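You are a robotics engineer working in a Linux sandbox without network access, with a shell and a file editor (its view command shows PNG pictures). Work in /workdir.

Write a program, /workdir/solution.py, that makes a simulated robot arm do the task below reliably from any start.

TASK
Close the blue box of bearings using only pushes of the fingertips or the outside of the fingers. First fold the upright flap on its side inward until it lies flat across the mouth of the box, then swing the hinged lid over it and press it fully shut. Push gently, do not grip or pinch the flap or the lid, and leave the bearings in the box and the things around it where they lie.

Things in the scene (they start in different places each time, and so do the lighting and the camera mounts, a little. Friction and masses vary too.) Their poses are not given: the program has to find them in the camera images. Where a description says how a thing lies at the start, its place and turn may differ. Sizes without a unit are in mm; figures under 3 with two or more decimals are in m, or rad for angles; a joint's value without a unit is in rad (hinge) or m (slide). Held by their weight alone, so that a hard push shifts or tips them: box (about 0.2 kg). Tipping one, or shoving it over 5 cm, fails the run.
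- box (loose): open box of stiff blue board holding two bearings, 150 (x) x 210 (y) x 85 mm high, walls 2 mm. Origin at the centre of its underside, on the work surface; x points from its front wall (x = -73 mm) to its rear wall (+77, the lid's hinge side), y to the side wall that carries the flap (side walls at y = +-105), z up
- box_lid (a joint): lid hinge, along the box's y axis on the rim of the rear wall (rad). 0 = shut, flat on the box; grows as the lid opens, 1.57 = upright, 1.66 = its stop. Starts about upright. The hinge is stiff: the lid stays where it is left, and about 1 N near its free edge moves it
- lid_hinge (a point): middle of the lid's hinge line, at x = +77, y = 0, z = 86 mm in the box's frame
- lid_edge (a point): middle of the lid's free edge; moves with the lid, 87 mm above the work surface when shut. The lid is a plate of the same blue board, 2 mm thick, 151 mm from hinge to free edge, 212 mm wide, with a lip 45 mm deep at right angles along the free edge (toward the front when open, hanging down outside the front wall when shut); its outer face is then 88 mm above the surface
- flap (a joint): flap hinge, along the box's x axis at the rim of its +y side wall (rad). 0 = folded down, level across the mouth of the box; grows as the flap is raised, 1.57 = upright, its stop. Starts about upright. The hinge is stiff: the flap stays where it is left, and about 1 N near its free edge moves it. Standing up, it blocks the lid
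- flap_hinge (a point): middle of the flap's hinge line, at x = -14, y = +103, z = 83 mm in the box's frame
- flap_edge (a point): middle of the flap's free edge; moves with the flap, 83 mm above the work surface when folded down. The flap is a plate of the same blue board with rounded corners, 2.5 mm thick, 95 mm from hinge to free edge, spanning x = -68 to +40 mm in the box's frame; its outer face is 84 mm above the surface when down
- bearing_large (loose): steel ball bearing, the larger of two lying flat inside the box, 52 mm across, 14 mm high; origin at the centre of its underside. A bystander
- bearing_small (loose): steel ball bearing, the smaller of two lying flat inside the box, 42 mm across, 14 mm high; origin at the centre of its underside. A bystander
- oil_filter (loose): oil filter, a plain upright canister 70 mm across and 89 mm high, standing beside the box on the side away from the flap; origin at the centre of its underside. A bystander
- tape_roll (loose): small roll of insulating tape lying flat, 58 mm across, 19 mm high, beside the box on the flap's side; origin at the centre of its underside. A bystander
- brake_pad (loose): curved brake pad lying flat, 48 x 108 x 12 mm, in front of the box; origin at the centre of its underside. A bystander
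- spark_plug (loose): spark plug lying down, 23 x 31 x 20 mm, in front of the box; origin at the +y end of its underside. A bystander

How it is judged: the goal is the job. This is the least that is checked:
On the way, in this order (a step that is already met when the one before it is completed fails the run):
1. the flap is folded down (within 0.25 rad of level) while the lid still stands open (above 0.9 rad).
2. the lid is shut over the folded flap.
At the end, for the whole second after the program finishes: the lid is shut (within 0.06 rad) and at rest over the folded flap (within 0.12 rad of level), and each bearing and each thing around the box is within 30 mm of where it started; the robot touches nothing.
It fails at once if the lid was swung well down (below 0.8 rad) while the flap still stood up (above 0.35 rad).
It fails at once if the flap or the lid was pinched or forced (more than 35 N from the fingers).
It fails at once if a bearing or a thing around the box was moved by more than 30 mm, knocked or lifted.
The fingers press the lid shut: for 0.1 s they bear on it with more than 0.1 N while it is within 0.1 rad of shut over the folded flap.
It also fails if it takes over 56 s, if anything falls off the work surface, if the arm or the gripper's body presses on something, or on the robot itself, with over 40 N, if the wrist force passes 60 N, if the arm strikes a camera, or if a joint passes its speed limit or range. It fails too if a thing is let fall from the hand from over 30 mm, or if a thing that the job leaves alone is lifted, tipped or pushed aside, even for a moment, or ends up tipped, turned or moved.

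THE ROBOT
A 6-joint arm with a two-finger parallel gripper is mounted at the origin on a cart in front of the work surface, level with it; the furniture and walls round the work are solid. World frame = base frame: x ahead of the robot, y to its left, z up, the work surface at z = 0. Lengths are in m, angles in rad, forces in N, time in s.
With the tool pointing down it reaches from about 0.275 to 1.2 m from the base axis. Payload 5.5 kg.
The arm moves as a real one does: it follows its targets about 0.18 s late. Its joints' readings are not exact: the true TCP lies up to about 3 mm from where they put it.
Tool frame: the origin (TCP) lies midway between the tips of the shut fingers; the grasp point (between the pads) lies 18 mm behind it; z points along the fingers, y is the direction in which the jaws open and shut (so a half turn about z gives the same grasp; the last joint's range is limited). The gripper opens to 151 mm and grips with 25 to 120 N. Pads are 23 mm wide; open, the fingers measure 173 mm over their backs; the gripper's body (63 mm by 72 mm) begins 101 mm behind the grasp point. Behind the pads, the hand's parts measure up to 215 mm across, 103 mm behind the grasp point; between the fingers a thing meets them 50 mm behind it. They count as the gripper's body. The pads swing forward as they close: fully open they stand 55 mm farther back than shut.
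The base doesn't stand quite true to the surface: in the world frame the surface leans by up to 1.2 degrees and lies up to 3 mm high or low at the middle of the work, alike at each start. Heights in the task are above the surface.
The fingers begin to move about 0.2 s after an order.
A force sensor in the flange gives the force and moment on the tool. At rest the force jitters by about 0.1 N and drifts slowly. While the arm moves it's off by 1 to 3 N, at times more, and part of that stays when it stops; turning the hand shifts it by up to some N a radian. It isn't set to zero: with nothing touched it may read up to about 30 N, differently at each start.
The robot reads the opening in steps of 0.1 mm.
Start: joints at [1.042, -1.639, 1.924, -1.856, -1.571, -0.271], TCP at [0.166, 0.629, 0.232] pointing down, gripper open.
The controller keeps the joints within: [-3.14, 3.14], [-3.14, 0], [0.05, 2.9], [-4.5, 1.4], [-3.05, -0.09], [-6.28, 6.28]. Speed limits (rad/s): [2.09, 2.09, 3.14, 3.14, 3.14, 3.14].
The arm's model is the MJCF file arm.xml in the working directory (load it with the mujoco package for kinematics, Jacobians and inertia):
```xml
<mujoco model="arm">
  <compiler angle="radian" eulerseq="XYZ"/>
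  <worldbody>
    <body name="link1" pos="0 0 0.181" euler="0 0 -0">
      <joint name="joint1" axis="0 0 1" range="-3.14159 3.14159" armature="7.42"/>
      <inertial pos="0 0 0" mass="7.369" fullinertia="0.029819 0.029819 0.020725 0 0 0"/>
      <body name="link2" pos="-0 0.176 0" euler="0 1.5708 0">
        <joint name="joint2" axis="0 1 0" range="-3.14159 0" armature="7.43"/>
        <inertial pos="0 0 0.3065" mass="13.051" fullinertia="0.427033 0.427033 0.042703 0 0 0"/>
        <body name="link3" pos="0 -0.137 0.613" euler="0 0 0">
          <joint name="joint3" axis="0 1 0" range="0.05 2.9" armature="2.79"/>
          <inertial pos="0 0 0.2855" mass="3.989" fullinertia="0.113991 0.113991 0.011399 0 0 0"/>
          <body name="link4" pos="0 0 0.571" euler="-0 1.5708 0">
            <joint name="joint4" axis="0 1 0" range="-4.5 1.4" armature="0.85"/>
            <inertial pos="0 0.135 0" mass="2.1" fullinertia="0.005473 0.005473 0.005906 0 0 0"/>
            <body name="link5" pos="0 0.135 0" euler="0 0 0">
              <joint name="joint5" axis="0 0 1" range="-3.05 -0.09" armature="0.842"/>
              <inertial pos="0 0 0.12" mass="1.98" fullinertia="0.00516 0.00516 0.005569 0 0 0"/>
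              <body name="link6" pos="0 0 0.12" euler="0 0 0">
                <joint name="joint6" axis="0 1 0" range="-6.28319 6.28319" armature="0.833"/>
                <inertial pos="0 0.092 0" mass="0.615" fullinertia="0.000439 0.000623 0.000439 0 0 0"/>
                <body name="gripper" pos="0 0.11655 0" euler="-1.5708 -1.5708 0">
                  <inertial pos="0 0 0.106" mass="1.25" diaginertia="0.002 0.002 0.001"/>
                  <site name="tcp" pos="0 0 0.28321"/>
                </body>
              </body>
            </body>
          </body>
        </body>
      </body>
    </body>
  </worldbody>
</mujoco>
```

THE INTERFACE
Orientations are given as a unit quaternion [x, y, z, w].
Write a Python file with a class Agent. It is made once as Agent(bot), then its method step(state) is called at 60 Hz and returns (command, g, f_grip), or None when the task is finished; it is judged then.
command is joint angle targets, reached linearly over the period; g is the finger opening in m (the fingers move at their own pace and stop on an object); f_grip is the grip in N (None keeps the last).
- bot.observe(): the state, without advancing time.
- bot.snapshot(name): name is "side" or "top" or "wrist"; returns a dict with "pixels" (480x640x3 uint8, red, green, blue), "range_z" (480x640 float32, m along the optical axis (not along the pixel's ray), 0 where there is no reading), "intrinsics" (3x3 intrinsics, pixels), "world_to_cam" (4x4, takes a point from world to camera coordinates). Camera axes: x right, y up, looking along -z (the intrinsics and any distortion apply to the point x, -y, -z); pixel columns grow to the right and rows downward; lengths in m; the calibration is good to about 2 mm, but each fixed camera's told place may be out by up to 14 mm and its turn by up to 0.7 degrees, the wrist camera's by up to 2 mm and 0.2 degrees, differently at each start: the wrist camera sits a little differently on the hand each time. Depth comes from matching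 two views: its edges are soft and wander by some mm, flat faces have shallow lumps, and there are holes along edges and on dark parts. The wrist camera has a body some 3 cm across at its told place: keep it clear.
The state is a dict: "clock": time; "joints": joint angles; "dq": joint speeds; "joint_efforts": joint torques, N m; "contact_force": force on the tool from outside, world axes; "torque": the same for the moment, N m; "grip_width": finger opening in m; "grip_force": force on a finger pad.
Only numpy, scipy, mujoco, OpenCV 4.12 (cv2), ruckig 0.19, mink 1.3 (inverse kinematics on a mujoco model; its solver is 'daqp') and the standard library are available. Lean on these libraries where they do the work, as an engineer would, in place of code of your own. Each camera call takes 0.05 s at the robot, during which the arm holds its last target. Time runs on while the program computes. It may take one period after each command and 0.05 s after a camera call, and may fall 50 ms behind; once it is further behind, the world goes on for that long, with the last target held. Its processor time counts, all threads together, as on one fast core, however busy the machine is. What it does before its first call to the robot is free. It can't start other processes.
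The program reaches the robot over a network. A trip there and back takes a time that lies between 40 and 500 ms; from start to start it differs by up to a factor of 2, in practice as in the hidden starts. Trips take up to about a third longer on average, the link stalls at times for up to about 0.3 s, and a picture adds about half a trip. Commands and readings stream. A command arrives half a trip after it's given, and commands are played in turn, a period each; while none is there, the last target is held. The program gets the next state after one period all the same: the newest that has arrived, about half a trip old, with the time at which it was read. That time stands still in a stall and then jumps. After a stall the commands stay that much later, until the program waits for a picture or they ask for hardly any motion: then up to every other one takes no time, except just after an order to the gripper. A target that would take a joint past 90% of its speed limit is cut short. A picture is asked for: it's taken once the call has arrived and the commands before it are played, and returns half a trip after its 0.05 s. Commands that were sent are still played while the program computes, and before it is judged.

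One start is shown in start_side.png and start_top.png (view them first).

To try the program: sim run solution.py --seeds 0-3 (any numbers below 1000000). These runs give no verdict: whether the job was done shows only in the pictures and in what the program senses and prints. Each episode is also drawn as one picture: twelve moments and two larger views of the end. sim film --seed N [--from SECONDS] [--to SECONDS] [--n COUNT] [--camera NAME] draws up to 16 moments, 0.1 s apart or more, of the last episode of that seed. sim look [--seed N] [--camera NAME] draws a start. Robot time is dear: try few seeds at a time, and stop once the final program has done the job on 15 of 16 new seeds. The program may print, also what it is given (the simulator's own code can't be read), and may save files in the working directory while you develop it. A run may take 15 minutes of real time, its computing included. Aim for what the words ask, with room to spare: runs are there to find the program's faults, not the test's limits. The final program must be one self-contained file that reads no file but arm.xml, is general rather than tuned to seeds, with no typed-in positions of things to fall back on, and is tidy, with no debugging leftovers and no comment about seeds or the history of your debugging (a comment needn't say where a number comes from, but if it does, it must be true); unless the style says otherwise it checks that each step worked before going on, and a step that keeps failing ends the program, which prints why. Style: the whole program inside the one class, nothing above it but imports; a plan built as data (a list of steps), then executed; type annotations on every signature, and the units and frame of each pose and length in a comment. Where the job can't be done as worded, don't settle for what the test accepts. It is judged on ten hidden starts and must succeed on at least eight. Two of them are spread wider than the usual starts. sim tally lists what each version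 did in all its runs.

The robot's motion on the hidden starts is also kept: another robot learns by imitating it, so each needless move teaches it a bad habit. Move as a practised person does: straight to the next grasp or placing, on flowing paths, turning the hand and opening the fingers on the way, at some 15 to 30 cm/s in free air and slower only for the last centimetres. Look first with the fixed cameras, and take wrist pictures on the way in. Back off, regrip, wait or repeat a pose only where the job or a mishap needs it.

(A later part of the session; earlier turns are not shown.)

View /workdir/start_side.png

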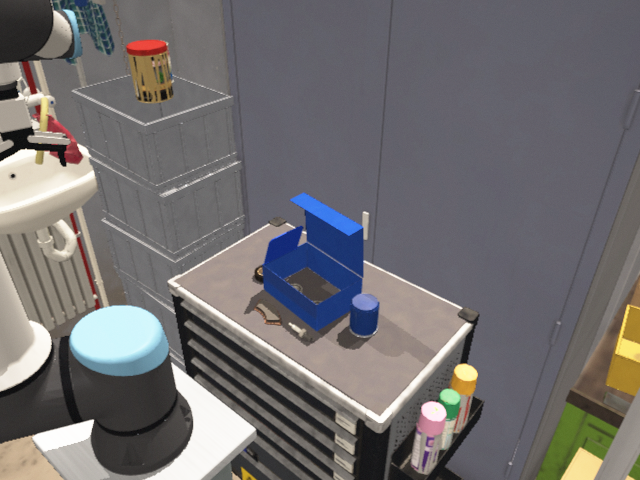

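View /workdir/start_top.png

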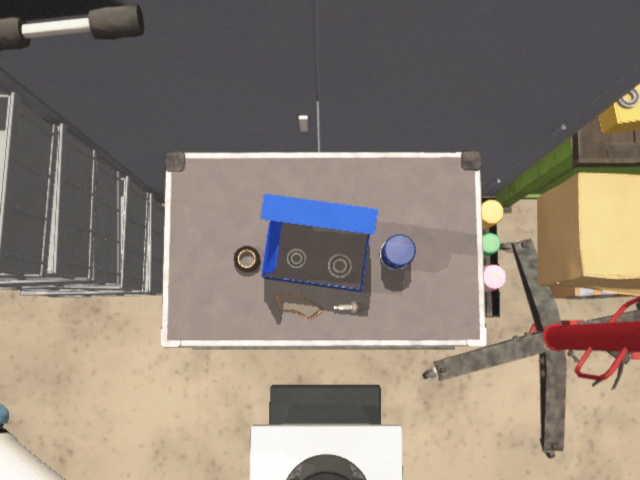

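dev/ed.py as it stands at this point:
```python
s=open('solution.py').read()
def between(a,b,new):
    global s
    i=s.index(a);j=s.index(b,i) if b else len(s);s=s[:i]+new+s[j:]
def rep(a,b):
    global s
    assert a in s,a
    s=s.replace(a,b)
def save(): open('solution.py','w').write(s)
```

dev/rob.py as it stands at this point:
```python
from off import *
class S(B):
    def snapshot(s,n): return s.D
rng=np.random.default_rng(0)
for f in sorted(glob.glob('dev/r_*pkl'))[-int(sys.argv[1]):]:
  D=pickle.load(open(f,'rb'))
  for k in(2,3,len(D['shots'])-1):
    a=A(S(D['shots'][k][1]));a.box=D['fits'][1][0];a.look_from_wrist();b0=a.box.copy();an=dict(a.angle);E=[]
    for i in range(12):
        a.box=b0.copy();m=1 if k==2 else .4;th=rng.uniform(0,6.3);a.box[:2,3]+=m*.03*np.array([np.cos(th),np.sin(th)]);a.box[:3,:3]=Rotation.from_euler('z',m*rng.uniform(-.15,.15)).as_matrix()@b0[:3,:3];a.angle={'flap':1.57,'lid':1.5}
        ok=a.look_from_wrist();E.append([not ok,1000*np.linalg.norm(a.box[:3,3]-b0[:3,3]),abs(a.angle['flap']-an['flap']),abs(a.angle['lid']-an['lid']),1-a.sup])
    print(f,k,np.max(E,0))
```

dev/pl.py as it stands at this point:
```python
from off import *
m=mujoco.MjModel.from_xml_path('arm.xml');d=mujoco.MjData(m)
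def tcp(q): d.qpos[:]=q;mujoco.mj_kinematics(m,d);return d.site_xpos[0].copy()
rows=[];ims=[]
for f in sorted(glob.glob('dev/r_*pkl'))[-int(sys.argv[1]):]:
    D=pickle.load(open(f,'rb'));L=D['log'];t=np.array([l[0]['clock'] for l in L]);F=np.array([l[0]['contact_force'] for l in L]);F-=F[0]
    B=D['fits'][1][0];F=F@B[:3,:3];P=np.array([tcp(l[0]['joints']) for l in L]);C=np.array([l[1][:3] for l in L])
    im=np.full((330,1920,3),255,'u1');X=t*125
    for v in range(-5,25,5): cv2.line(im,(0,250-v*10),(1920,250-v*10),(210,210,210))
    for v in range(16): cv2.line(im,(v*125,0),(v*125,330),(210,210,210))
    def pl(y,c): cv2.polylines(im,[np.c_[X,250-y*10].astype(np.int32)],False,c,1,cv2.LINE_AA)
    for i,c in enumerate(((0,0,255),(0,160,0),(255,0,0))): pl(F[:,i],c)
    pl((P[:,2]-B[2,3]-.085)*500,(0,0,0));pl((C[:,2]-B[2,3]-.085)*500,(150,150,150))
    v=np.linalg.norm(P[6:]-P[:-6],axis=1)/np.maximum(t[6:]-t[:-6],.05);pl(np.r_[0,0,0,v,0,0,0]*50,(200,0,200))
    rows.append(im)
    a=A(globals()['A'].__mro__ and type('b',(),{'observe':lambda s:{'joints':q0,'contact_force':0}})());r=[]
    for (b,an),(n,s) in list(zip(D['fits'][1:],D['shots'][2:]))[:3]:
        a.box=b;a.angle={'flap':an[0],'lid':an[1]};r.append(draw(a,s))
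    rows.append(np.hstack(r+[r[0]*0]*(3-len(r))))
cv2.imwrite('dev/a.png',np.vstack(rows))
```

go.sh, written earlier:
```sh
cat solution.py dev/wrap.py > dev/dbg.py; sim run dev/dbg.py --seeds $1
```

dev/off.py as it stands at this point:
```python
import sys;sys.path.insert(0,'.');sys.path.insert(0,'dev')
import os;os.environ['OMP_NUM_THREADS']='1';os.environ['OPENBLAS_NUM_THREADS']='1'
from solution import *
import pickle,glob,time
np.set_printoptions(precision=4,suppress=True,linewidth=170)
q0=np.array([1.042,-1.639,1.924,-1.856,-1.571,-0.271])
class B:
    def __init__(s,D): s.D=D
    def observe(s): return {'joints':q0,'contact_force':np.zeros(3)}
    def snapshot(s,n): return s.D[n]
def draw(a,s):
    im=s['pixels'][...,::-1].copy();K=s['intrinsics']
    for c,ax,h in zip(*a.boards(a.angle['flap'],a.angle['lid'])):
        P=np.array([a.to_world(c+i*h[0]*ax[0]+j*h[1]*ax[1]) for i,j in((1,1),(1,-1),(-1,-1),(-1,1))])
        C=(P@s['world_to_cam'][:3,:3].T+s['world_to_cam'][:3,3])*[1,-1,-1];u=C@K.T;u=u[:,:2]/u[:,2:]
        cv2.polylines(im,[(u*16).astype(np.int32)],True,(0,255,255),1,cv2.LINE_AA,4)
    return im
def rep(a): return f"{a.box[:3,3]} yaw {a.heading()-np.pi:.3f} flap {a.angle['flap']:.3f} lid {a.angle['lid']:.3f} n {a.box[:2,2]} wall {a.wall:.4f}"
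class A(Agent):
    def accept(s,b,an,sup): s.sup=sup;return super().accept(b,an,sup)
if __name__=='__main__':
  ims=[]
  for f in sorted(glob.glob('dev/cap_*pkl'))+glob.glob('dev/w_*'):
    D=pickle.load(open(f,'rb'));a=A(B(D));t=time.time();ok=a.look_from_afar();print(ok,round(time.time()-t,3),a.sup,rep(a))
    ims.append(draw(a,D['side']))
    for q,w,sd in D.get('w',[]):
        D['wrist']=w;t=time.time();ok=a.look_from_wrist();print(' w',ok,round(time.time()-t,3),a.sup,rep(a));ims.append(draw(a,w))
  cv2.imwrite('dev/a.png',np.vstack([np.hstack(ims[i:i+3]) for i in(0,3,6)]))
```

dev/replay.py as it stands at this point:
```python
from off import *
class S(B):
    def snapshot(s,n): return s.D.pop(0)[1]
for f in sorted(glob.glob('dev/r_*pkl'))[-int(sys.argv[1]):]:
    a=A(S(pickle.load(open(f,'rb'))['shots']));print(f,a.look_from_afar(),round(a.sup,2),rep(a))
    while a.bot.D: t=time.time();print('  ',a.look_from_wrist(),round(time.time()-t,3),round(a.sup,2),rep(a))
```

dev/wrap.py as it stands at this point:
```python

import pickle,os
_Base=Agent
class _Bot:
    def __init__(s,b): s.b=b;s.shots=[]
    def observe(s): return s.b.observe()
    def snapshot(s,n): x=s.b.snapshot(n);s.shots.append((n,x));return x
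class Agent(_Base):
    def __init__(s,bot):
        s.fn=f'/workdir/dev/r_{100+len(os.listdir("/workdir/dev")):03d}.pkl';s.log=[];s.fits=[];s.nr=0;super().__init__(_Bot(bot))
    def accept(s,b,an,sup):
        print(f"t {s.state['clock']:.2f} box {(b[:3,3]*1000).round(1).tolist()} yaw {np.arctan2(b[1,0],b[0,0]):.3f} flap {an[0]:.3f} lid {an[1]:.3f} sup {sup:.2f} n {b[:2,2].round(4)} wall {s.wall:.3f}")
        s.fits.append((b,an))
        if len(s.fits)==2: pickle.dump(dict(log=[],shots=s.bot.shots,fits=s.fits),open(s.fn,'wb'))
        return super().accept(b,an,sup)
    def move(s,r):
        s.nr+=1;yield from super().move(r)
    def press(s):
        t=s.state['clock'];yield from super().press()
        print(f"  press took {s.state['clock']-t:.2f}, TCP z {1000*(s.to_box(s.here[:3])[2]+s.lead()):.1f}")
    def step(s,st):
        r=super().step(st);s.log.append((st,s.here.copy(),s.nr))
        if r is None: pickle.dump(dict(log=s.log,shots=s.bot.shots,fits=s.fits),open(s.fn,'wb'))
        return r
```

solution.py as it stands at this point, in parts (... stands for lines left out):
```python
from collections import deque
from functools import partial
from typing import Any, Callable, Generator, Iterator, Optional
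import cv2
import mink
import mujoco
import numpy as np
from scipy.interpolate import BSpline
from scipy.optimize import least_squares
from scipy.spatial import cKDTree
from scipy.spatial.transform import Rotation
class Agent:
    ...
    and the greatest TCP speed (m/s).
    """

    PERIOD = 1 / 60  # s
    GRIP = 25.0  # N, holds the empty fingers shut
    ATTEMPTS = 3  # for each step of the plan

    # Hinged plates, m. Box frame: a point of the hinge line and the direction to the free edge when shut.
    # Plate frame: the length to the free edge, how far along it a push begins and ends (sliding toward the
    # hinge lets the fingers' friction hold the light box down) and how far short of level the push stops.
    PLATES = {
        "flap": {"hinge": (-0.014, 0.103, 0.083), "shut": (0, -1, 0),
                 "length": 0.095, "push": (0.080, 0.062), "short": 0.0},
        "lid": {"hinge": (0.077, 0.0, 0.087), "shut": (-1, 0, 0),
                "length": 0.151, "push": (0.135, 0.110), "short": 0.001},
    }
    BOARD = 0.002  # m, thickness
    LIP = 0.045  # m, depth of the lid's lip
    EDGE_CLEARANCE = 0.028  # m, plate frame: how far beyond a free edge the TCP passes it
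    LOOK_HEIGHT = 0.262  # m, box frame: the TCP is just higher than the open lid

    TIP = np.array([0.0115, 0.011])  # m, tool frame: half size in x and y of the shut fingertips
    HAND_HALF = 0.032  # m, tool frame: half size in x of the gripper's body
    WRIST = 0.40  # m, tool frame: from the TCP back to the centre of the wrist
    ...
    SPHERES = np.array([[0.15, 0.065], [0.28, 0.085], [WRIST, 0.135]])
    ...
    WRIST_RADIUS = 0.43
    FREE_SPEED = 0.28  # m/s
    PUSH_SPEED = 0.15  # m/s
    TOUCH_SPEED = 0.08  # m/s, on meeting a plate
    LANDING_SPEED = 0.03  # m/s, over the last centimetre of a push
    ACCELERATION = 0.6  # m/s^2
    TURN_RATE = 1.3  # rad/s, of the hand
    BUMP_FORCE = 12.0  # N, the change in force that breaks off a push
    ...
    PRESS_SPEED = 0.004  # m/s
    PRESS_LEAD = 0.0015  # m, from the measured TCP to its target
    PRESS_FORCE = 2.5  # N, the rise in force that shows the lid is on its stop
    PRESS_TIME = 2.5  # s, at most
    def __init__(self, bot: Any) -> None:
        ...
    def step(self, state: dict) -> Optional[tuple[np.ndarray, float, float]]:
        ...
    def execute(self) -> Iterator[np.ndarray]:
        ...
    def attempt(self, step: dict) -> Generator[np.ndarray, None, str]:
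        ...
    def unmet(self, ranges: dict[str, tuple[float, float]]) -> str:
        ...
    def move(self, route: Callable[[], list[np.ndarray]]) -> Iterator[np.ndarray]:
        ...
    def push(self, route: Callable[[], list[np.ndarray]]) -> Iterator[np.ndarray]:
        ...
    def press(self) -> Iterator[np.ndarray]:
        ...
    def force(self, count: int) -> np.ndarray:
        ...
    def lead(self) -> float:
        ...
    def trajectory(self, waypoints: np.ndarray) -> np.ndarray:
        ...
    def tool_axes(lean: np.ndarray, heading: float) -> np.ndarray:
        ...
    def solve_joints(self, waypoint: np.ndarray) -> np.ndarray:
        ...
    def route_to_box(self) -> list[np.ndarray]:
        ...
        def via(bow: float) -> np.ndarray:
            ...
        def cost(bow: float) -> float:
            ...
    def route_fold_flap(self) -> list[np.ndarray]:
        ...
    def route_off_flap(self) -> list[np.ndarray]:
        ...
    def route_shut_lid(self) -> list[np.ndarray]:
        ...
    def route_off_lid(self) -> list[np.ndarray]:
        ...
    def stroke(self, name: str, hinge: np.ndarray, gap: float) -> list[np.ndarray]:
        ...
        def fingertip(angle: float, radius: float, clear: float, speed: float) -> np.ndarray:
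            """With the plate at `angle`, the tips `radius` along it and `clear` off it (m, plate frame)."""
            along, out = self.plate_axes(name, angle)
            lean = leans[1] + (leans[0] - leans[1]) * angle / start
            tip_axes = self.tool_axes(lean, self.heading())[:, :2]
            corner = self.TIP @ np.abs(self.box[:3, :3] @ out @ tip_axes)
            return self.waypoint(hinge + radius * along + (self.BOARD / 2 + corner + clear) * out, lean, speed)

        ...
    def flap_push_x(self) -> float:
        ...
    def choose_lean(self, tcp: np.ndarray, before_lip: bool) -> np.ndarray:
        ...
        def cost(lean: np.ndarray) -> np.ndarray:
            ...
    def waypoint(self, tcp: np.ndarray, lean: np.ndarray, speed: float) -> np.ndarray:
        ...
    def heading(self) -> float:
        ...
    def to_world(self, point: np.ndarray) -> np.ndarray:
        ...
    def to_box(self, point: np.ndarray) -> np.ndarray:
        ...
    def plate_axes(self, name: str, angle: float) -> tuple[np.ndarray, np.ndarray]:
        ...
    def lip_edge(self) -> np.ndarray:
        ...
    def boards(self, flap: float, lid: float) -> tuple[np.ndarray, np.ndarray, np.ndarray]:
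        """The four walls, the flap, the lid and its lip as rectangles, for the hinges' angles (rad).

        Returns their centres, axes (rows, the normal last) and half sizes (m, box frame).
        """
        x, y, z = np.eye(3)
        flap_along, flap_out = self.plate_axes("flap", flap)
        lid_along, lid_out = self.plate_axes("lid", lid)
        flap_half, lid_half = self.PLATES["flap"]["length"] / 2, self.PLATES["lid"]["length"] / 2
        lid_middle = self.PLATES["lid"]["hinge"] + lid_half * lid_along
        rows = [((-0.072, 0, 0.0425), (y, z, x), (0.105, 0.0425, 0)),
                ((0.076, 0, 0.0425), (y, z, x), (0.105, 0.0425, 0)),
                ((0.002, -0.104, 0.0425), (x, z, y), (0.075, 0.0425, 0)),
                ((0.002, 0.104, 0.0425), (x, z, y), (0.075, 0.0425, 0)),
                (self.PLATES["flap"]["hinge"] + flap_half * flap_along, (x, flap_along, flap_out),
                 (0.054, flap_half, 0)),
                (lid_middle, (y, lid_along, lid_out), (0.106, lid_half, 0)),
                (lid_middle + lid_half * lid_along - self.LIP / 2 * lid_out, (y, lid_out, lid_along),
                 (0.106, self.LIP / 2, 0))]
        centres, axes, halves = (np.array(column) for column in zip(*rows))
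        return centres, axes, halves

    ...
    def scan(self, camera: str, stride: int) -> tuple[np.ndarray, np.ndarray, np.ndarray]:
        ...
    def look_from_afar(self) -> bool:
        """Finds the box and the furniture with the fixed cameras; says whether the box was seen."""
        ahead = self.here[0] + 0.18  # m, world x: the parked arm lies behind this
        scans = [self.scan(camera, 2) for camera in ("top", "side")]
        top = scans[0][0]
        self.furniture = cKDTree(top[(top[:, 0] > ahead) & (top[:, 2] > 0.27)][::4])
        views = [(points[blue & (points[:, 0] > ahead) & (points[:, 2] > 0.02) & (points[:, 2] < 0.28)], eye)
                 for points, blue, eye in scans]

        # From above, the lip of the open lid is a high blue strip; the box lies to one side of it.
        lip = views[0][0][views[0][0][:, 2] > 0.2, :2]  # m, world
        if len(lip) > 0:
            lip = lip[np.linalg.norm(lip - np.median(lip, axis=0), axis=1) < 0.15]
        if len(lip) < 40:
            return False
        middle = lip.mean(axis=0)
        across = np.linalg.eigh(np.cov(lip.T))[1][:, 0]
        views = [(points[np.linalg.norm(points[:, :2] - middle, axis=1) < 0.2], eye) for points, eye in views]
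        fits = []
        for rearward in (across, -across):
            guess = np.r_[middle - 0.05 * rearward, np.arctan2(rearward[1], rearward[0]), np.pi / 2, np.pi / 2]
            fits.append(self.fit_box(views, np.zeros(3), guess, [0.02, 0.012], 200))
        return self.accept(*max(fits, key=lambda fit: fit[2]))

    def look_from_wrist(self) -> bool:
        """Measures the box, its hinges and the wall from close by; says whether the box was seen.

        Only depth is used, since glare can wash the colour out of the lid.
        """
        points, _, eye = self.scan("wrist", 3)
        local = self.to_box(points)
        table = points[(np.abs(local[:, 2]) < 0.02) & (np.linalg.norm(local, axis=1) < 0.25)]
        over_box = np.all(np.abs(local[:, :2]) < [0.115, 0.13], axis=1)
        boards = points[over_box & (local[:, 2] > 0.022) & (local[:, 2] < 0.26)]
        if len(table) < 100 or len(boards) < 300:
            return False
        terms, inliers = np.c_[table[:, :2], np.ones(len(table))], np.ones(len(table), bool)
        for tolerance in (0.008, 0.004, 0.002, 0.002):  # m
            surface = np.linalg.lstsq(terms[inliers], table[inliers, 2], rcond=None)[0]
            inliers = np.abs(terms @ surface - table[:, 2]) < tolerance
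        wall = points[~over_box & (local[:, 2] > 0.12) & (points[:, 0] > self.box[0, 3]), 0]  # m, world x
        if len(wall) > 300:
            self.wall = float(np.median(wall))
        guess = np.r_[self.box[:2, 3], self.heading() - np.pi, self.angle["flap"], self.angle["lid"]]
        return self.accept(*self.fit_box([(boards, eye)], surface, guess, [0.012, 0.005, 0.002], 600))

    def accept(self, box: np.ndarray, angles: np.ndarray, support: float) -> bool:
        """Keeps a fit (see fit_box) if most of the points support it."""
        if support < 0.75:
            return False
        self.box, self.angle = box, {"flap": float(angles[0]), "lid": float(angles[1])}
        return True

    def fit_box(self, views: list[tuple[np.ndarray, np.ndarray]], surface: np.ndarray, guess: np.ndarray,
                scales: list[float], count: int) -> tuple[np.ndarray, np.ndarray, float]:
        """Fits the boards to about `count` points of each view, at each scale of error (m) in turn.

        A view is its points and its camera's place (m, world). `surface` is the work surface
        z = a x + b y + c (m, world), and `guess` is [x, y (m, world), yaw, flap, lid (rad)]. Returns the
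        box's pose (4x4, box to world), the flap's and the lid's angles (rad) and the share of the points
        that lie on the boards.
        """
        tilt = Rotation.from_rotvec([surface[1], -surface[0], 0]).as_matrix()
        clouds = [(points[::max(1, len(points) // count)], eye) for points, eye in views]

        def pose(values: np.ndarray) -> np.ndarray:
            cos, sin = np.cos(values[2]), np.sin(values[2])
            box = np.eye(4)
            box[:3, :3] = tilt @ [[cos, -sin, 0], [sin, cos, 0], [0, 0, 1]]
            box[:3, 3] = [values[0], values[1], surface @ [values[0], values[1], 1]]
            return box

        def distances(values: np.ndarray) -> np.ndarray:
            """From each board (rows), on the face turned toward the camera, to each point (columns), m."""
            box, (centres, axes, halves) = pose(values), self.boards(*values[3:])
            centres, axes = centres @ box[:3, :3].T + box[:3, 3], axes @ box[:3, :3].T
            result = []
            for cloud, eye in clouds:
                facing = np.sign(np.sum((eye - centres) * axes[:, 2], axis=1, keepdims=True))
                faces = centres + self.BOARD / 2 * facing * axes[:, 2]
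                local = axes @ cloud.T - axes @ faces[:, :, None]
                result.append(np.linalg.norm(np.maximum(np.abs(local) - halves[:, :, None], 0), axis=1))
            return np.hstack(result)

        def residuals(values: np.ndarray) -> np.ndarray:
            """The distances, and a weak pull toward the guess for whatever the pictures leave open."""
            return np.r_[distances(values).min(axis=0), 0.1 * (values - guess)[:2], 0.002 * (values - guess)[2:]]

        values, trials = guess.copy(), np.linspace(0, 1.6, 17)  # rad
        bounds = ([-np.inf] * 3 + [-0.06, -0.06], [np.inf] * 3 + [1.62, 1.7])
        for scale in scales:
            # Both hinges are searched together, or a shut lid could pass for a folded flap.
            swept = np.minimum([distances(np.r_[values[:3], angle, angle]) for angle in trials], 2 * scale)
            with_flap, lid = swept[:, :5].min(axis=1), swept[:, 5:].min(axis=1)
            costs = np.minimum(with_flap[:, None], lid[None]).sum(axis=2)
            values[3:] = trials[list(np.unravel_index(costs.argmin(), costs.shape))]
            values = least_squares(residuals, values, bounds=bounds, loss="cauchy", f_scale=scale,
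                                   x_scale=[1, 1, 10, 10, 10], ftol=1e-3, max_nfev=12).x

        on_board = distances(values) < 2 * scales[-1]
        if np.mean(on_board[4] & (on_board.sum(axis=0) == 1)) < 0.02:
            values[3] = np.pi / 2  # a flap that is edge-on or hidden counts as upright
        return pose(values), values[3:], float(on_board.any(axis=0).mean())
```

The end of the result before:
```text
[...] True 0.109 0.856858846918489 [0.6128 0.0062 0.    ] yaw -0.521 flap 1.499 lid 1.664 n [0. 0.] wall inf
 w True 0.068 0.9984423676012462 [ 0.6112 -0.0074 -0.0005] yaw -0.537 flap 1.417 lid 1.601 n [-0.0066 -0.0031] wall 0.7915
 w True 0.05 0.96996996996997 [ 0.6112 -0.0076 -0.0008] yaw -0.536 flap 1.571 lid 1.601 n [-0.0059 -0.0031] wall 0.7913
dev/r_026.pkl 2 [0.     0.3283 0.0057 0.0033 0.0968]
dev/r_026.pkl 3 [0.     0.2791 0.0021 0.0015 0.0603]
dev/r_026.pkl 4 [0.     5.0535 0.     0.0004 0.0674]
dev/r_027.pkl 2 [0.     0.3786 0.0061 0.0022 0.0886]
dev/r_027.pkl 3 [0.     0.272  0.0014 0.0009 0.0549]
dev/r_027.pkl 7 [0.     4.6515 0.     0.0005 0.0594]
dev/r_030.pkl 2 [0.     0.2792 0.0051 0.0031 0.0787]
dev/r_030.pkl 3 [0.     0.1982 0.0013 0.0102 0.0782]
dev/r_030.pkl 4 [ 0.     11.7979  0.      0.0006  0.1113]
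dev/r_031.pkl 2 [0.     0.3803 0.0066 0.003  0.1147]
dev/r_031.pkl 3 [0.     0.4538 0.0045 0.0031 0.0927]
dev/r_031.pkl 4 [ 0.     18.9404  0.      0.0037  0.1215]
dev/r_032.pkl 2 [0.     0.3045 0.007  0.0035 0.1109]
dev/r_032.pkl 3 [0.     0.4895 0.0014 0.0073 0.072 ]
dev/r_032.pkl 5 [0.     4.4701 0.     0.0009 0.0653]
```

```bash
cd /workdir; cat > dev/p2.py <<'E'
from ed import *
rep("key=lambda fit: fit[2]))","key=lambda fit: fit[2]), least=0.55)")
rep("0.002], 600))","0.002], 600), least=0.7)")
rep("support: float) -> bool:","support: float, least: float) -> bool:")
rep("if most of the points support it","if the share of points that support it is at least `least`")
rep("support < 0.75","support < least")
save()
E
python dev/p2.py; sed -i 's/def accept(s,b,an,sup)/def accept(s,b,an,sup,least)/;s/accept(b,an,sup)/accept(b,an,sup,least)/' dev/wrap.py dev/off.py
cat > dev/flip.py <<'E'
from off import *
class F(Agent):
    def fit_box(s,*a): r=super().fit_box(*a);print(round(r[2],2),end=' ');return r
for f in sorted(glob.glob('dev/cap_*pkl')+glob.glob('dev/r_*pkl')):
    D=pickle.load(open(f,'rb'));D=dict(D['shots'][:2]) if 'shots' in D else D
    F(B(D)).look_from_afar();print('|',end=' ')
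E
python dev/flip.py; echo; python dev/kin.py | awk '/---/||/to_box/' | cut -c1-135;  sh dev/go.sh 26,24,13
```

```text
0.53 0.9 | 0.77 0.97 | 0.64 0.86 | 0.9 0.66 | 0.74 0.91 | 0.67 0.86 | 0.64 0.86 | 0.77 0.97 | 0.88 0.74 | 0.52 0.82 | 0.67 0.88 | 
--- 0.55 0 0 1.5 1.55
route_to_box     plan 0.006 T 2.65 v 0.45 elbow -0.274 wristfurn 0.236 handfurn 0.187 wall 0.242 lid 9.000 hook 9.0000 lean 0.12 [-0.12
--- 0.543 0.043 0.73 1.5 1.5
route_to_box     plan 0.007 T 2.53 v 0.60 elbow -0.301 wristfurn 0.305 handfurn 0.192 wall 0.317 lid 9.000 hook 9.0000 lean 0.07 [-0.05
--- 0.47 0.08 0.8 1.57 1.4
route_to_box     plan 0.010 T 2.47 v 0.63 elbow -0.309 wristfurn 0.310 handfurn 0.234 wall 0.372 lid 9.000 hook 9.0000 lean 0.16 [ 0.11
--- 0.46 -0.1 0.8 1.3 1.35
route_to_box     plan 0.011 T 3.02 v 0.59 elbow -0.297 wristfurn 0.314 handfurn 0.203 wall 0.370 lid 9.000 hook 9.0000 lean 0.29 [ 0.04
--- 0.46 -0.15 0 1.3 1.35
route_to_box     plan 0.009 T 3.00 v 0.43 elbow -0.281 wristfurn 0.295 handfurn 0.177 wall 0.333 lid 9.000 hook 9.0000 lean 0.04 [ 0.04
--- 0.46 0.1 0 1.57 1.4
route_to_box     plan 0.004 T 2.13 v 0.56 elbow -0.308 wristfurn 0.334 handfurn 0.202 wall 0.353 lid 9.000 hook 9.0000 lean 0.12 [-0.12
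--- 0.65 0.1 0 1.57 1.66
route_to_box     plan 0.005 T 2.65 v 0.42 elbow -0.217 wristfurn 0.135 handfurn 0.139 wall 0.142 lid 9.000 hook 9.0000 lean 0.12 [-0.12
--- 0.63 0.1 -0.8 1.57 1.6
route_to_box     plan 0.010 T 2.97 v 0.27 elbow -0.218 wristfurn 0.134 handfurn 0.066 wall 0.042 lid 9.000 hook 9.0000 lean 0.33 [-0.30
--- 0.61 0.15 -1.1 1.57 1.4
route_to_box     plan 0.008 T 2.92 v 0.22 elbow -0.213 wristfurn 0.134 handfurn 0.067 wall 0.042 lid 9.000 hook 9.0000 lean 0.40 [-0.35
--- 0.63 0.15 0.8 1.2 1.6
route_to_box     plan 0.004 T 2.48 v 0.58 elbow -0.256 wristfurn 0.229 handfurn 0.168 wall 0.238 lid 9.000 hook 9.0000 lean 0.12 [-0.12
--- 0.5 -0.2 -0.8 1.2 1.6
route_to_box     plan 0.005 T 3.45 v 0.30 elbow -0.284 wristfurn 0.238 handfurn 0.198 wall 0.160 lid 9.000 hook 9.0000 lean 0.12 [-0.12
--- 0.5 0 1.1 1.5 1.5
route_to_box     plan 0.009 T 2.88 v 0.62 elbow -0.284 wristfurn 0.299 handfurn 0.190 wall 0.348 lid 9.000 hook 9.0000 lean 0.21 [-0.01
--- 0.65 0.2 0 1.57 1.6
route_to_box     plan 0.006 T 2.47 v 0.45 elbow -0.219 wristfurn 0.135 handfurn 0.130 wall 0.145 lid 9.000 hook 9.0000 lean 0.16 [-0.15
seed 26: ran (14.48 s)
  peaks (forces smoothed over 0.04 s; joint_speed as a share of its limit): {'wrist_N': 11.97, 'joint_speed': 0.55}
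  printed:
    t 0.00 box [582.3, -7.9, 0.0] yaw 0.724 flap 1.571 lid 1.378 sup 0.92 n [0. 0.] wall inf
    t 3.08 box [562.1, -0.0, 3.1] yaw 0.660 flap 1.571 lid 1.538 sup 0.91 n [-0.0064 -0.0038] wall 0.790
    t 6.59 box [562.5, -0.8, 2.5] yaw 0.669 flap 0.037 lid 1.530 sup 1.00 n [-0.0057 -0.0044] wall 0.789
      press took 2.05, TCP z 83.7
    t 12.84 box [558.9, -0.5, 2.1] yaw 0.665 flap 1.571 lid -0.022 sup 1.00 n [-0.0056 -0.0043] wall 0.789
    The box is shut.
seed 24: ran (14.73 s)
  peaks (forces smoothed over 0.04 s; joint_speed as a share of its limit): {'wrist_N': 8.36, 'joint_speed': 0.44}
  printed:
    t 0.00 box [621.3, -65.7, 0.0] yaw 0.147 flap 1.567 lid 1.419 sup 0.88 n [0. 0.] wall inf
    t 3.28 box [616.0, -60.5, 4.4] yaw 0.123 flap 1.368 lid 1.541 sup 0.95 n [-0.0044 -0.0015] wall 0.784
    t 6.80 box [615.4, -61.3, 3.5] yaw 0.132 flap 0.049 lid 1.527 sup 0.97 n [-0.0036 -0.0014] wall 0.784
      press took 2.21, TCP z 82.7
    t 13.18 box [612.7, -63.9, 2.4] yaw 0.124 flap 1.571 lid -0.029 sup 0.99 n [-0.0031 -0.0016] wall 0.784
    The box is shut.
seed 13: ran (14.82 s)
  peaks (forces smoothed over 0.04 s; joint_speed as a share of its limit): {'wrist_N': 9.67, 'joint_speed': 0.31}
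  printed:
    t 0.00 box [559.6, 60.6, 0.0] yaw -0.666 flap 1.260 lid 1.700 sup 0.89 n [0. 0.] wall inf
    t 3.09 box [572.2, 66.4, 4.9] yaw -0.655 flap 1.208 lid 1.628 sup 0.95 n [-0.0069 -0.0029] wall 0.789
    t 6.54 box [571.2, 66.1, 4.7] yaw -0.646 flap 0.055 lid 1.615 sup 0.99 n [-0.005  -0.0035] wall 0.788
      press took 2.33, TCP z 82.6
    t 13.25 box [570.3, 69.4, 4.2] yaw -0.648 flap 1.571 lid -0.026 sup 1.00 n [-0.0048 -0.0033] wall 0.788
    The box is shut.
seed 13 drawn, picture: /workdir/pics/film_18_13.png
seed 24 drawn, picture: /workdir/pics/film_18_24.png
seed 26 drawn, picture: /workdir/pics/film_18_26.png
3 run
```

```bash
cd /workdir; python dev/rob.py 3; cat > dev/sc.py <<'E'
from off import *
class S(B):
    def snapshot(s,n): return s.D
class C(A):
    def fit_box(s,views,surface,guess,scales,count):
        box,an,sup=super().fit_box(views,surface,guess,scales,count)
        P,eye=views[0];P=P[::max(1,len(P)//2000)]
        def res(v,free):
            c,ax,h=s.boards(v[3],v[4]);R=box[:3,:3]@Rotation.from_euler('z',v[2]).as_matrix()
            k=1+v[5]*(free==0);dz=v[5]*(free==1)
            c=k*c@R.T+box[:3,3]+[v[0],v[1],dz];ax=ax@R.T;f=c+.001*np.sign(((eye-c)*ax[:,2]).sum(1,keepdims=True))*ax[:,2]
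            return np.linalg.norm(np.maximum(abs(ax@P.T-ax@f[:,:,None])-k*h[:,:,None],0),axis=1).min(0)
        o=[least_squares(res,np.r_[0,0,0,an,0],args=(fr,),loss='cauchy',f_scale=.002,x_scale=[1,1,10,10,10,5]).x for fr in(0,1)]
        print(f" z {1000*box[2,3]:.1f} size {o[0][5]:.4f} -> z {1000*(eye[2]+(box[2,3]-eye[2])/(1+o[0][5])):.1f} freez {1000*(box[2,3]+o[1][5]):.1f}",end=' |')
        return box,an,sup
ims=[]
for f in sorted(glob.glob('dev/r_*pkl')):
  D=pickle.load(open(f,'rb'));print(f,end='')
  for k in(2,3):
    a=C(S(D['shots'][k][1]));a.box=D['fits'][1][0];a.look_from_wrist()
  print()
E
python dev/sc.py; python dev/pl.py 3;  python -c "
import cv2;i=cv2.imread('dev/a.png');cv2.imwrite('dev/a.png',cv2.resize(i,None,fx=.75,fy=.75,interpolation=cv2.INTER_AREA))"
```

View /workdir/dev/a.png

```text
dev/r_031.pkl 2 [0.     0.5868 0.0068 0.0032 0.1164]
dev/r_031.pkl 3 [0.     0.4177 0.0041 0.0024 0.0831]
dev/r_031.pkl 4 [ 0.     14.8564  0.      0.0025  0.1225]
dev/r_032.pkl 2 [0.     0.1997 0.0061 0.0036 0.1418]
dev/r_032.pkl 3 [0.     0.4659 0.002  0.0077 0.0781]
dev/r_032.pkl 5 [0.     6.0492 0.     0.0009 0.0715]
dev/r_138.pkl 2 [0.     0.355  0.007  0.0068 0.0692]
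dev/r_138.pkl 3 [0.     0.1571 0.0013 0.0042 0.0582]
dev/r_138.pkl 4 [0.     6.7574 0.     0.0008 0.0549]
dev/r_026.pkl z -0.6 size -0.0037 -> z -2.4 freez -1.7 | z -1.0 size -0.0040 -> z -2.9 freez -2.3 |
dev/r_027.pkl z 1.0 size -0.0052 -> z -1.5 freez -0.4 | z 0.3 size -0.0060 -> z -2.5 freez -1.4 |
dev/r_030.pkl z 1.7 size -0.0102 -> z -3.2 freez -0.9 | z 0.8 size -0.0111 -> z -4.4 freez -1.7 |
dev/r_031.pkl z 1.4 size -0.0077 -> z -2.3 freez -0.6 | z 0.7 size -0.0093 -> z -3.6 freez -1.5 |
dev/r_032.pkl z 4.3 size -0.0160 -> z -3.3 freez 0.5 | z 3.5 size -0.0173 -> z -4.7 freez -0.3 |
dev/r_138.pkl z 4.9 size -0.0129 -> z -1.2 freez 1.7 | z 4.7 size -0.0133 -> z -1.5 freez 1.7 |
```

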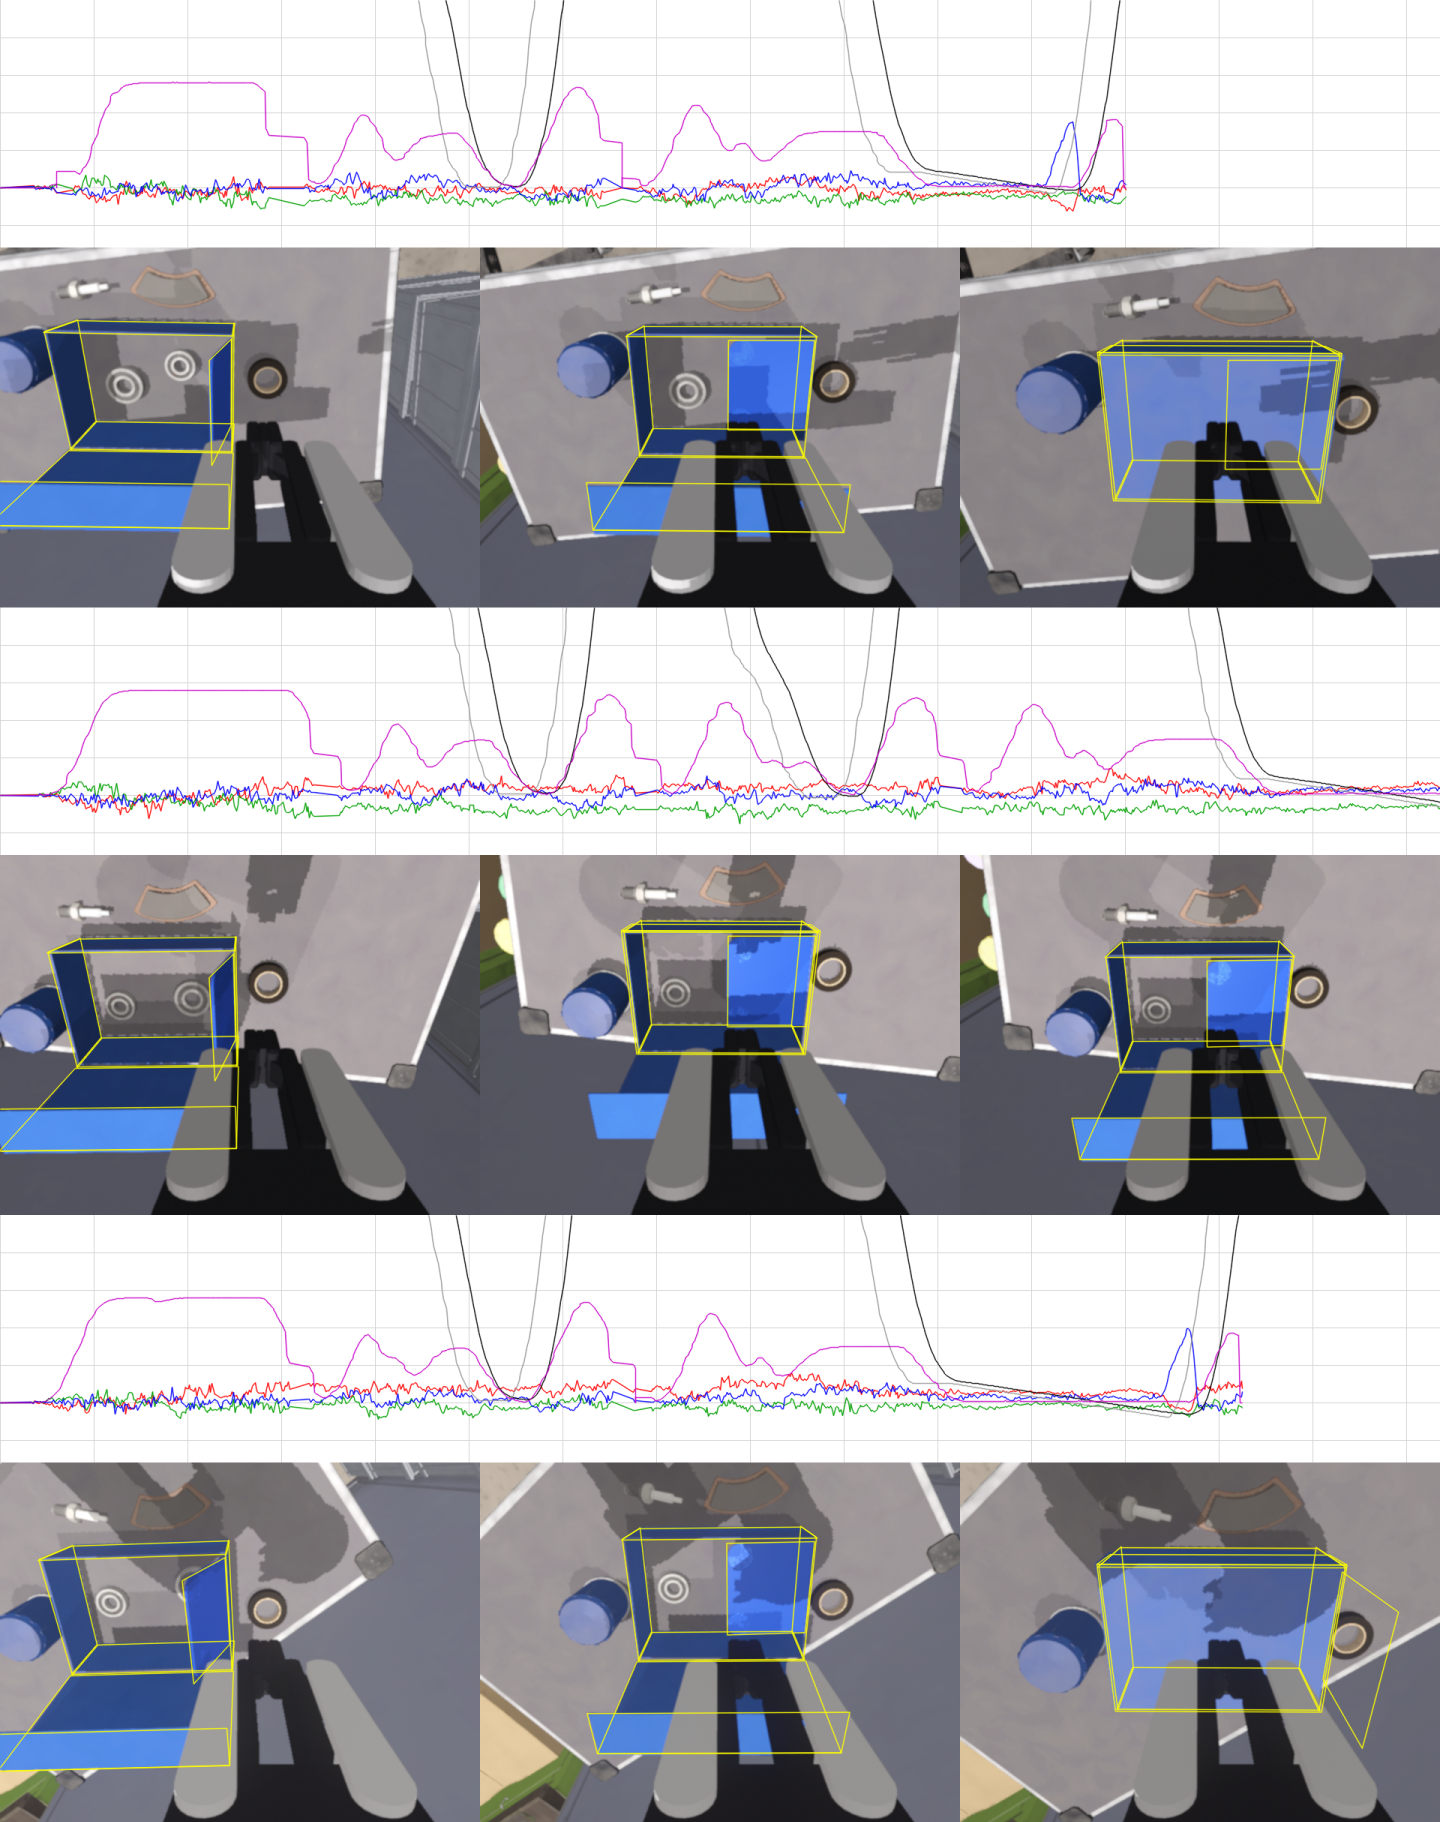

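```bash
cd /workdir; cat > dev/p3.py <<'E'
from ed import *
between("    # Hinged plates","    BOARD =",'''    # Hinged plates, m. Box frame: a point of the hinge line and the direction to the free edge when shut.
    # Plate frame: how far out the outer face lies, the length to the free edge, how far along it a push
    # begins and ends (sliding toward the hinge lets the fingers' friction hold the light box down) and
    # how far short of level the push stops.
    PLATES = {
        "flap": {"hinge": (-0.014, 0.103, 0.083), "shut": (0, -1, 0),
                 "face": 0.001, "length": 0.095, "push": (0.080, 0.062), "short": 0.001},
        "lid": {"hinge": (0.077, 0.0, 0.086), "shut": (-1, 0, 0),
                "face": 0.002, "length": 0.151, "push": (0.135, 0.110), "short": 0.001},
    }
''')
rep("(self.BOARD / 2 + corner + clear)",'(plate["face"] + corner + clear)')
rep('["hinge"] + lid_half * lid_along\n','["hinge"] + lid_half * lid_along + self.BOARD / 2 * lid_out\n')
between("        over_box = np.all","        if len(table) < 100",'''        near = np.all((local[:, :2] > [-0.14, -0.13]) & (local[:, :2] < [0.14, 0.17]), axis=1)  # m, box frame
        wall = points[~near & (local[:, 2] > 0.12) & (points[:, 0] > self.box[0, 3]), 0]  # m, world x
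        if len(wall) > 300:
            self.wall = float(np.median(wall))
        boards = points[near & (local[:, 2] > 0.025) & (local[:, 2] < 0.26) & (points[:, 0] < self.wall - 0.02)]
''')
between("        wall = points[~over_box","        guess = np.r_[self.box","")
rep("flap, lid (rad)]. Returns the\n        box's pose (4x4, box to world), the flap's and the lid's angles (rad) and the share of the points\n        that lie on the boards.",
"flap, lid (rad)]. The box's\n        apparent size is fitted too, and takes the first camera's error of scale out of the box's place.\n        Returns the box's pose (4x4, box to world), the flap's and the lid's angles (rad) and the share of\n        the points that lie on the boards.")
rep("        clouds = [(points[::","        guess = np.r_[guess, 1.0]\n        clouds = [(points[::")
rep("self.boards(*values[3:])","self.boards(*values[3:5])")
rep("            centres, axes = centres @ box","            centres, halves = values[5] * centres, values[5] * halves\n            centres, axes = centres @ box")
rep('''            return np.r_[distances(values).min(axis=0), 0.1 * (values - guess)[:2], 0.002 * (values - guess)[2:]]''','''            return np.r_[distances(values).min(axis=0), (values - guess) * [0.1, 0.1, 0.002, 0.002, 0.002, 0.1]]''')
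rep("[-0.06, -0.06], [np.inf] * 3 + [1.62, 1.7])","[-0.06, -0.06, 0.97], [np.inf] * 3 + [1.62, 1.7, 1.03])")
rep("angle, angle])","angle, angle, values[5]])")
rep("values[3:] = trials","values[3:5] = trials")
rep("x_scale=[1, 1, 10, 10, 10]","x_scale=[1, 1, 10, 10, 10, 5]")
rep("        return pose(values), values[3:],","        box, eye = pose(values), clouds[0][1]\n        box[:3, 3] = eye + (box[:3, 3] - eye) / values[5]\n        return box, values[3:5],")
save()
E
python dev/p3.py; python dev/replay.py 6; python dev/flip.py; python dev/rob.py 6
python - <<'E'
w=open('dev/wrap.py').read()
import re
w=w.replace("""f'/workdir/dev/r_{100+len(os.listdir("/workdir/dev")):03d}.pkl'""","f'/workdir/dev/r_{100+len(os.listdir(\"/workdir/dev\")):03d}_{int(abs(bot.observe()[\"contact_force\"][0])*1e4)}.pkl'")
open('dev/wrap.py','w').write(w)
E
```

```text
dev/r_026.pkl True 0.86 [0.6062 0.0035 0.0353] yaw -0.506 flap 1.494 lid 1.575 n [0. 0.] wall inf
   False 0.072 0.62 [0.6062 0.0035 0.0353] yaw -0.506 flap 1.494 lid 1.575 n [0. 0.] wall 0.7918
   False 0.077 0.25 [0.6062 0.0035 0.0353] yaw -0.506 flap 1.494 lid 1.575 n [0. 0.] wall 0.7919
   False 0.101 0.2 [0.6062 0.0035 0.0353] yaw -0.506 flap 1.494 lid 1.575 n [0. 0.] wall 0.7919
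dev/r_027.pkl True 0.97 [ 0.5464  0.0308 -0.0029] yaw 0.732 flap 1.435 lid 1.510 n [0. 0.] wall inf
   True 0.077 1.0 [0.5592 0.0227 0.0005] yaw 0.742 flap 1.309 lid 1.540 n [-0.0068 -0.0034] wall 0.7919
   True 0.063 0.99 [ 0.5594  0.0232 -0.0004] yaw 0.738 flap -0.036 lid 1.545 n [-0.0054 -0.0044] wall 0.7910
   True 0.091 0.99 [ 0.5581  0.0226 -0.009 ] yaw 0.755 flap 1.571 lid -0.002 n [-0.0046 -0.0042] wall 0.7910
   True 0.076 0.98 [ 0.5581  0.0231 -0.0084] yaw 0.735 flap 1.571 lid -0.003 n [-0.0044 -0.0046] wall 0.7909
   True 0.078 0.99 [ 0.5589  0.0228 -0.0082] yaw 0.743 flap 1.571 lid -0.004 n [-0.0048 -0.0044] wall 0.7909
   True 0.074 0.99 [ 0.5584  0.0235 -0.0088] yaw 0.740 flap 1.571 lid -0.003 n [-0.0044 -0.0044] wall 0.7909
dev/r_030.pkl True 0.87 [ 0.5879 -0.1059 -0.0367] yaw -0.844 flap 1.472 lid 1.479 n [0. 0.] wall inf
   False 0.087 0.04 [ 0.5879 -0.1059 -0.0367] yaw -0.844 flap 1.472 lid 1.479 n [0. 0.] wall 0.7874
   False 0.061 0.09 [ 0.5879 -0.1059 -0.0367] yaw -0.844 flap 1.472 lid 1.479 n [0. 0.] wall 0.7865
   False 0.068 0.11 [ 0.5879 -0.1059 -0.0367] yaw -0.844 flap 1.472 lid 1.479 n [0. 0.] wall 0.7869
dev/r_031.pkl True 0.87 [0.4775 0.01   0.043 ] yaw -0.041 flap 1.619 lid 1.484 n [0. 0.] wall inf
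   False 0.073 0.52 [0.4775 0.01   0.043 ] yaw -0.041 flap 1.619 lid 1.484 n [0. 0.] wall inf
   False 0.061 0.23 [0.4775 0.01   0.043 ] yaw -0.041 flap 1.619 lid 1.484 n [0. 0.] wall inf
   False 0.058 0.16 [0.4775 0.01   0.043 ] yaw -0.041 flap 1.619 lid 1.484 n [0. 0.] wall inf
dev/r_032.pkl True 0.87 [ 0.6265 -0.0676 -0.0371] yaw 0.146 flap 1.620 lid 1.488 n [0. 0.] wall inf
   False 0.006 0.87 [ 0.6265 -0.0676 -0.0371] yaw 0.146 flap 1.620 lid 1.488 n [0. 0.] wall 0.7843
   False 0.006 0.87 [ 0.6265 -0.0676 -0.0371] yaw 0.146 flap 1.620 lid 1.488 n [0. 0.] wall 0.7840
   False 0.082 0.26 [ 0.6265 -0.0676 -0.0371] yaw 0.146 flap 1.620 lid 1.488 n [0. 0.] wall 0.7837
   False 0.093 0.16 [ 0.6265 -0.0676 -0.0371] yaw 0.146 flap 1.620 lid 1.488 n [0. 0.] wall 0.7839
dev/r_138.pkl True 0.89 [0.552  0.0586 0.0425] yaw -0.656 flap 1.212 lid 1.616 n [0. 0.] wall inf
   False 0.076 0.57 [0.552  0.0586 0.0425] yaw -0.656 flap 1.212 lid 1.616 n [0. 0.] wall 0.7884
   False 0.077 0.27 [0.552  0.0586 0.0425] yaw -0.656 flap 1.212 lid 1.616 n [0. 0.] wall 0.7875
   False 0.066 0.16 [0.552  0.0586 0.0425] yaw -0.656 flap 1.212 lid 1.616 n [0. 0.] wall 0.7875
0.59 0.9 | 0.61 0.97 | 0.64 0.86 | 0.89 0.7 | 0.75 0.91 | 0.72 0.87 | 0.64 0.86 | 0.61 0.97 | 0.87 0.76 | 0.58 0.87 | 0.71 0.87 | 0.66 0.89 | dev/r_026.pkl 2 [0.     0.2906 0.0051 0.0023 0.1   ]
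dev/r_026.pkl 3 [0.     0.3366 0.0017 0.0024 0.0582]
dev/r_026.pkl 4 [0.     3.0576 0.     0.0043 0.0602]
dev/r_027.pkl 2 [0.     0.4108 0.0065 0.0043 0.0887]
dev/r_027.pkl 3 [0.     0.4367 0.0017 0.0038 0.0568]
dev/r_027.pkl 7 [0.     2.6991 0.     0.0039 0.0638]
dev/r_030.pkl 2 [0.     0.3551 0.0035 0.0033 0.0818]
dev/r_030.pkl 3 [0.     0.4071 0.0014 0.0032 0.0717]
dev/r_030.pkl 4 [0.     6.5512 0.     0.0076 0.0913]
dev/r_031.pkl 2 [0.     0.4127 0.0058 0.0046 0.1147]
dev/r_031.pkl 3 [0.     0.4692 0.0027 0.0027 0.088 ]
dev/r_031.pkl 4 [ 0.     21.9926  0.      0.0258  0.1338]
dev/r_032.pkl 2 [0.     0.1984 0.0053 0.0017 0.0935]
dev/r_032.pkl 3 [0.     0.3203 0.002  0.0024 0.0586]
dev/r_032.pkl 5 [0.     4.1043 0.     0.0025 0.0827]
dev/r_138.pkl 2 [0.     0.2849 0.005  0.0009 0.0937]
dev/r_138.pkl 3 [0.     0.2826 0.0022 0.0015 0.0478]
dev/r_138.pkl 4 [0.     4.4342 0.     0.0028 0.0721]
```

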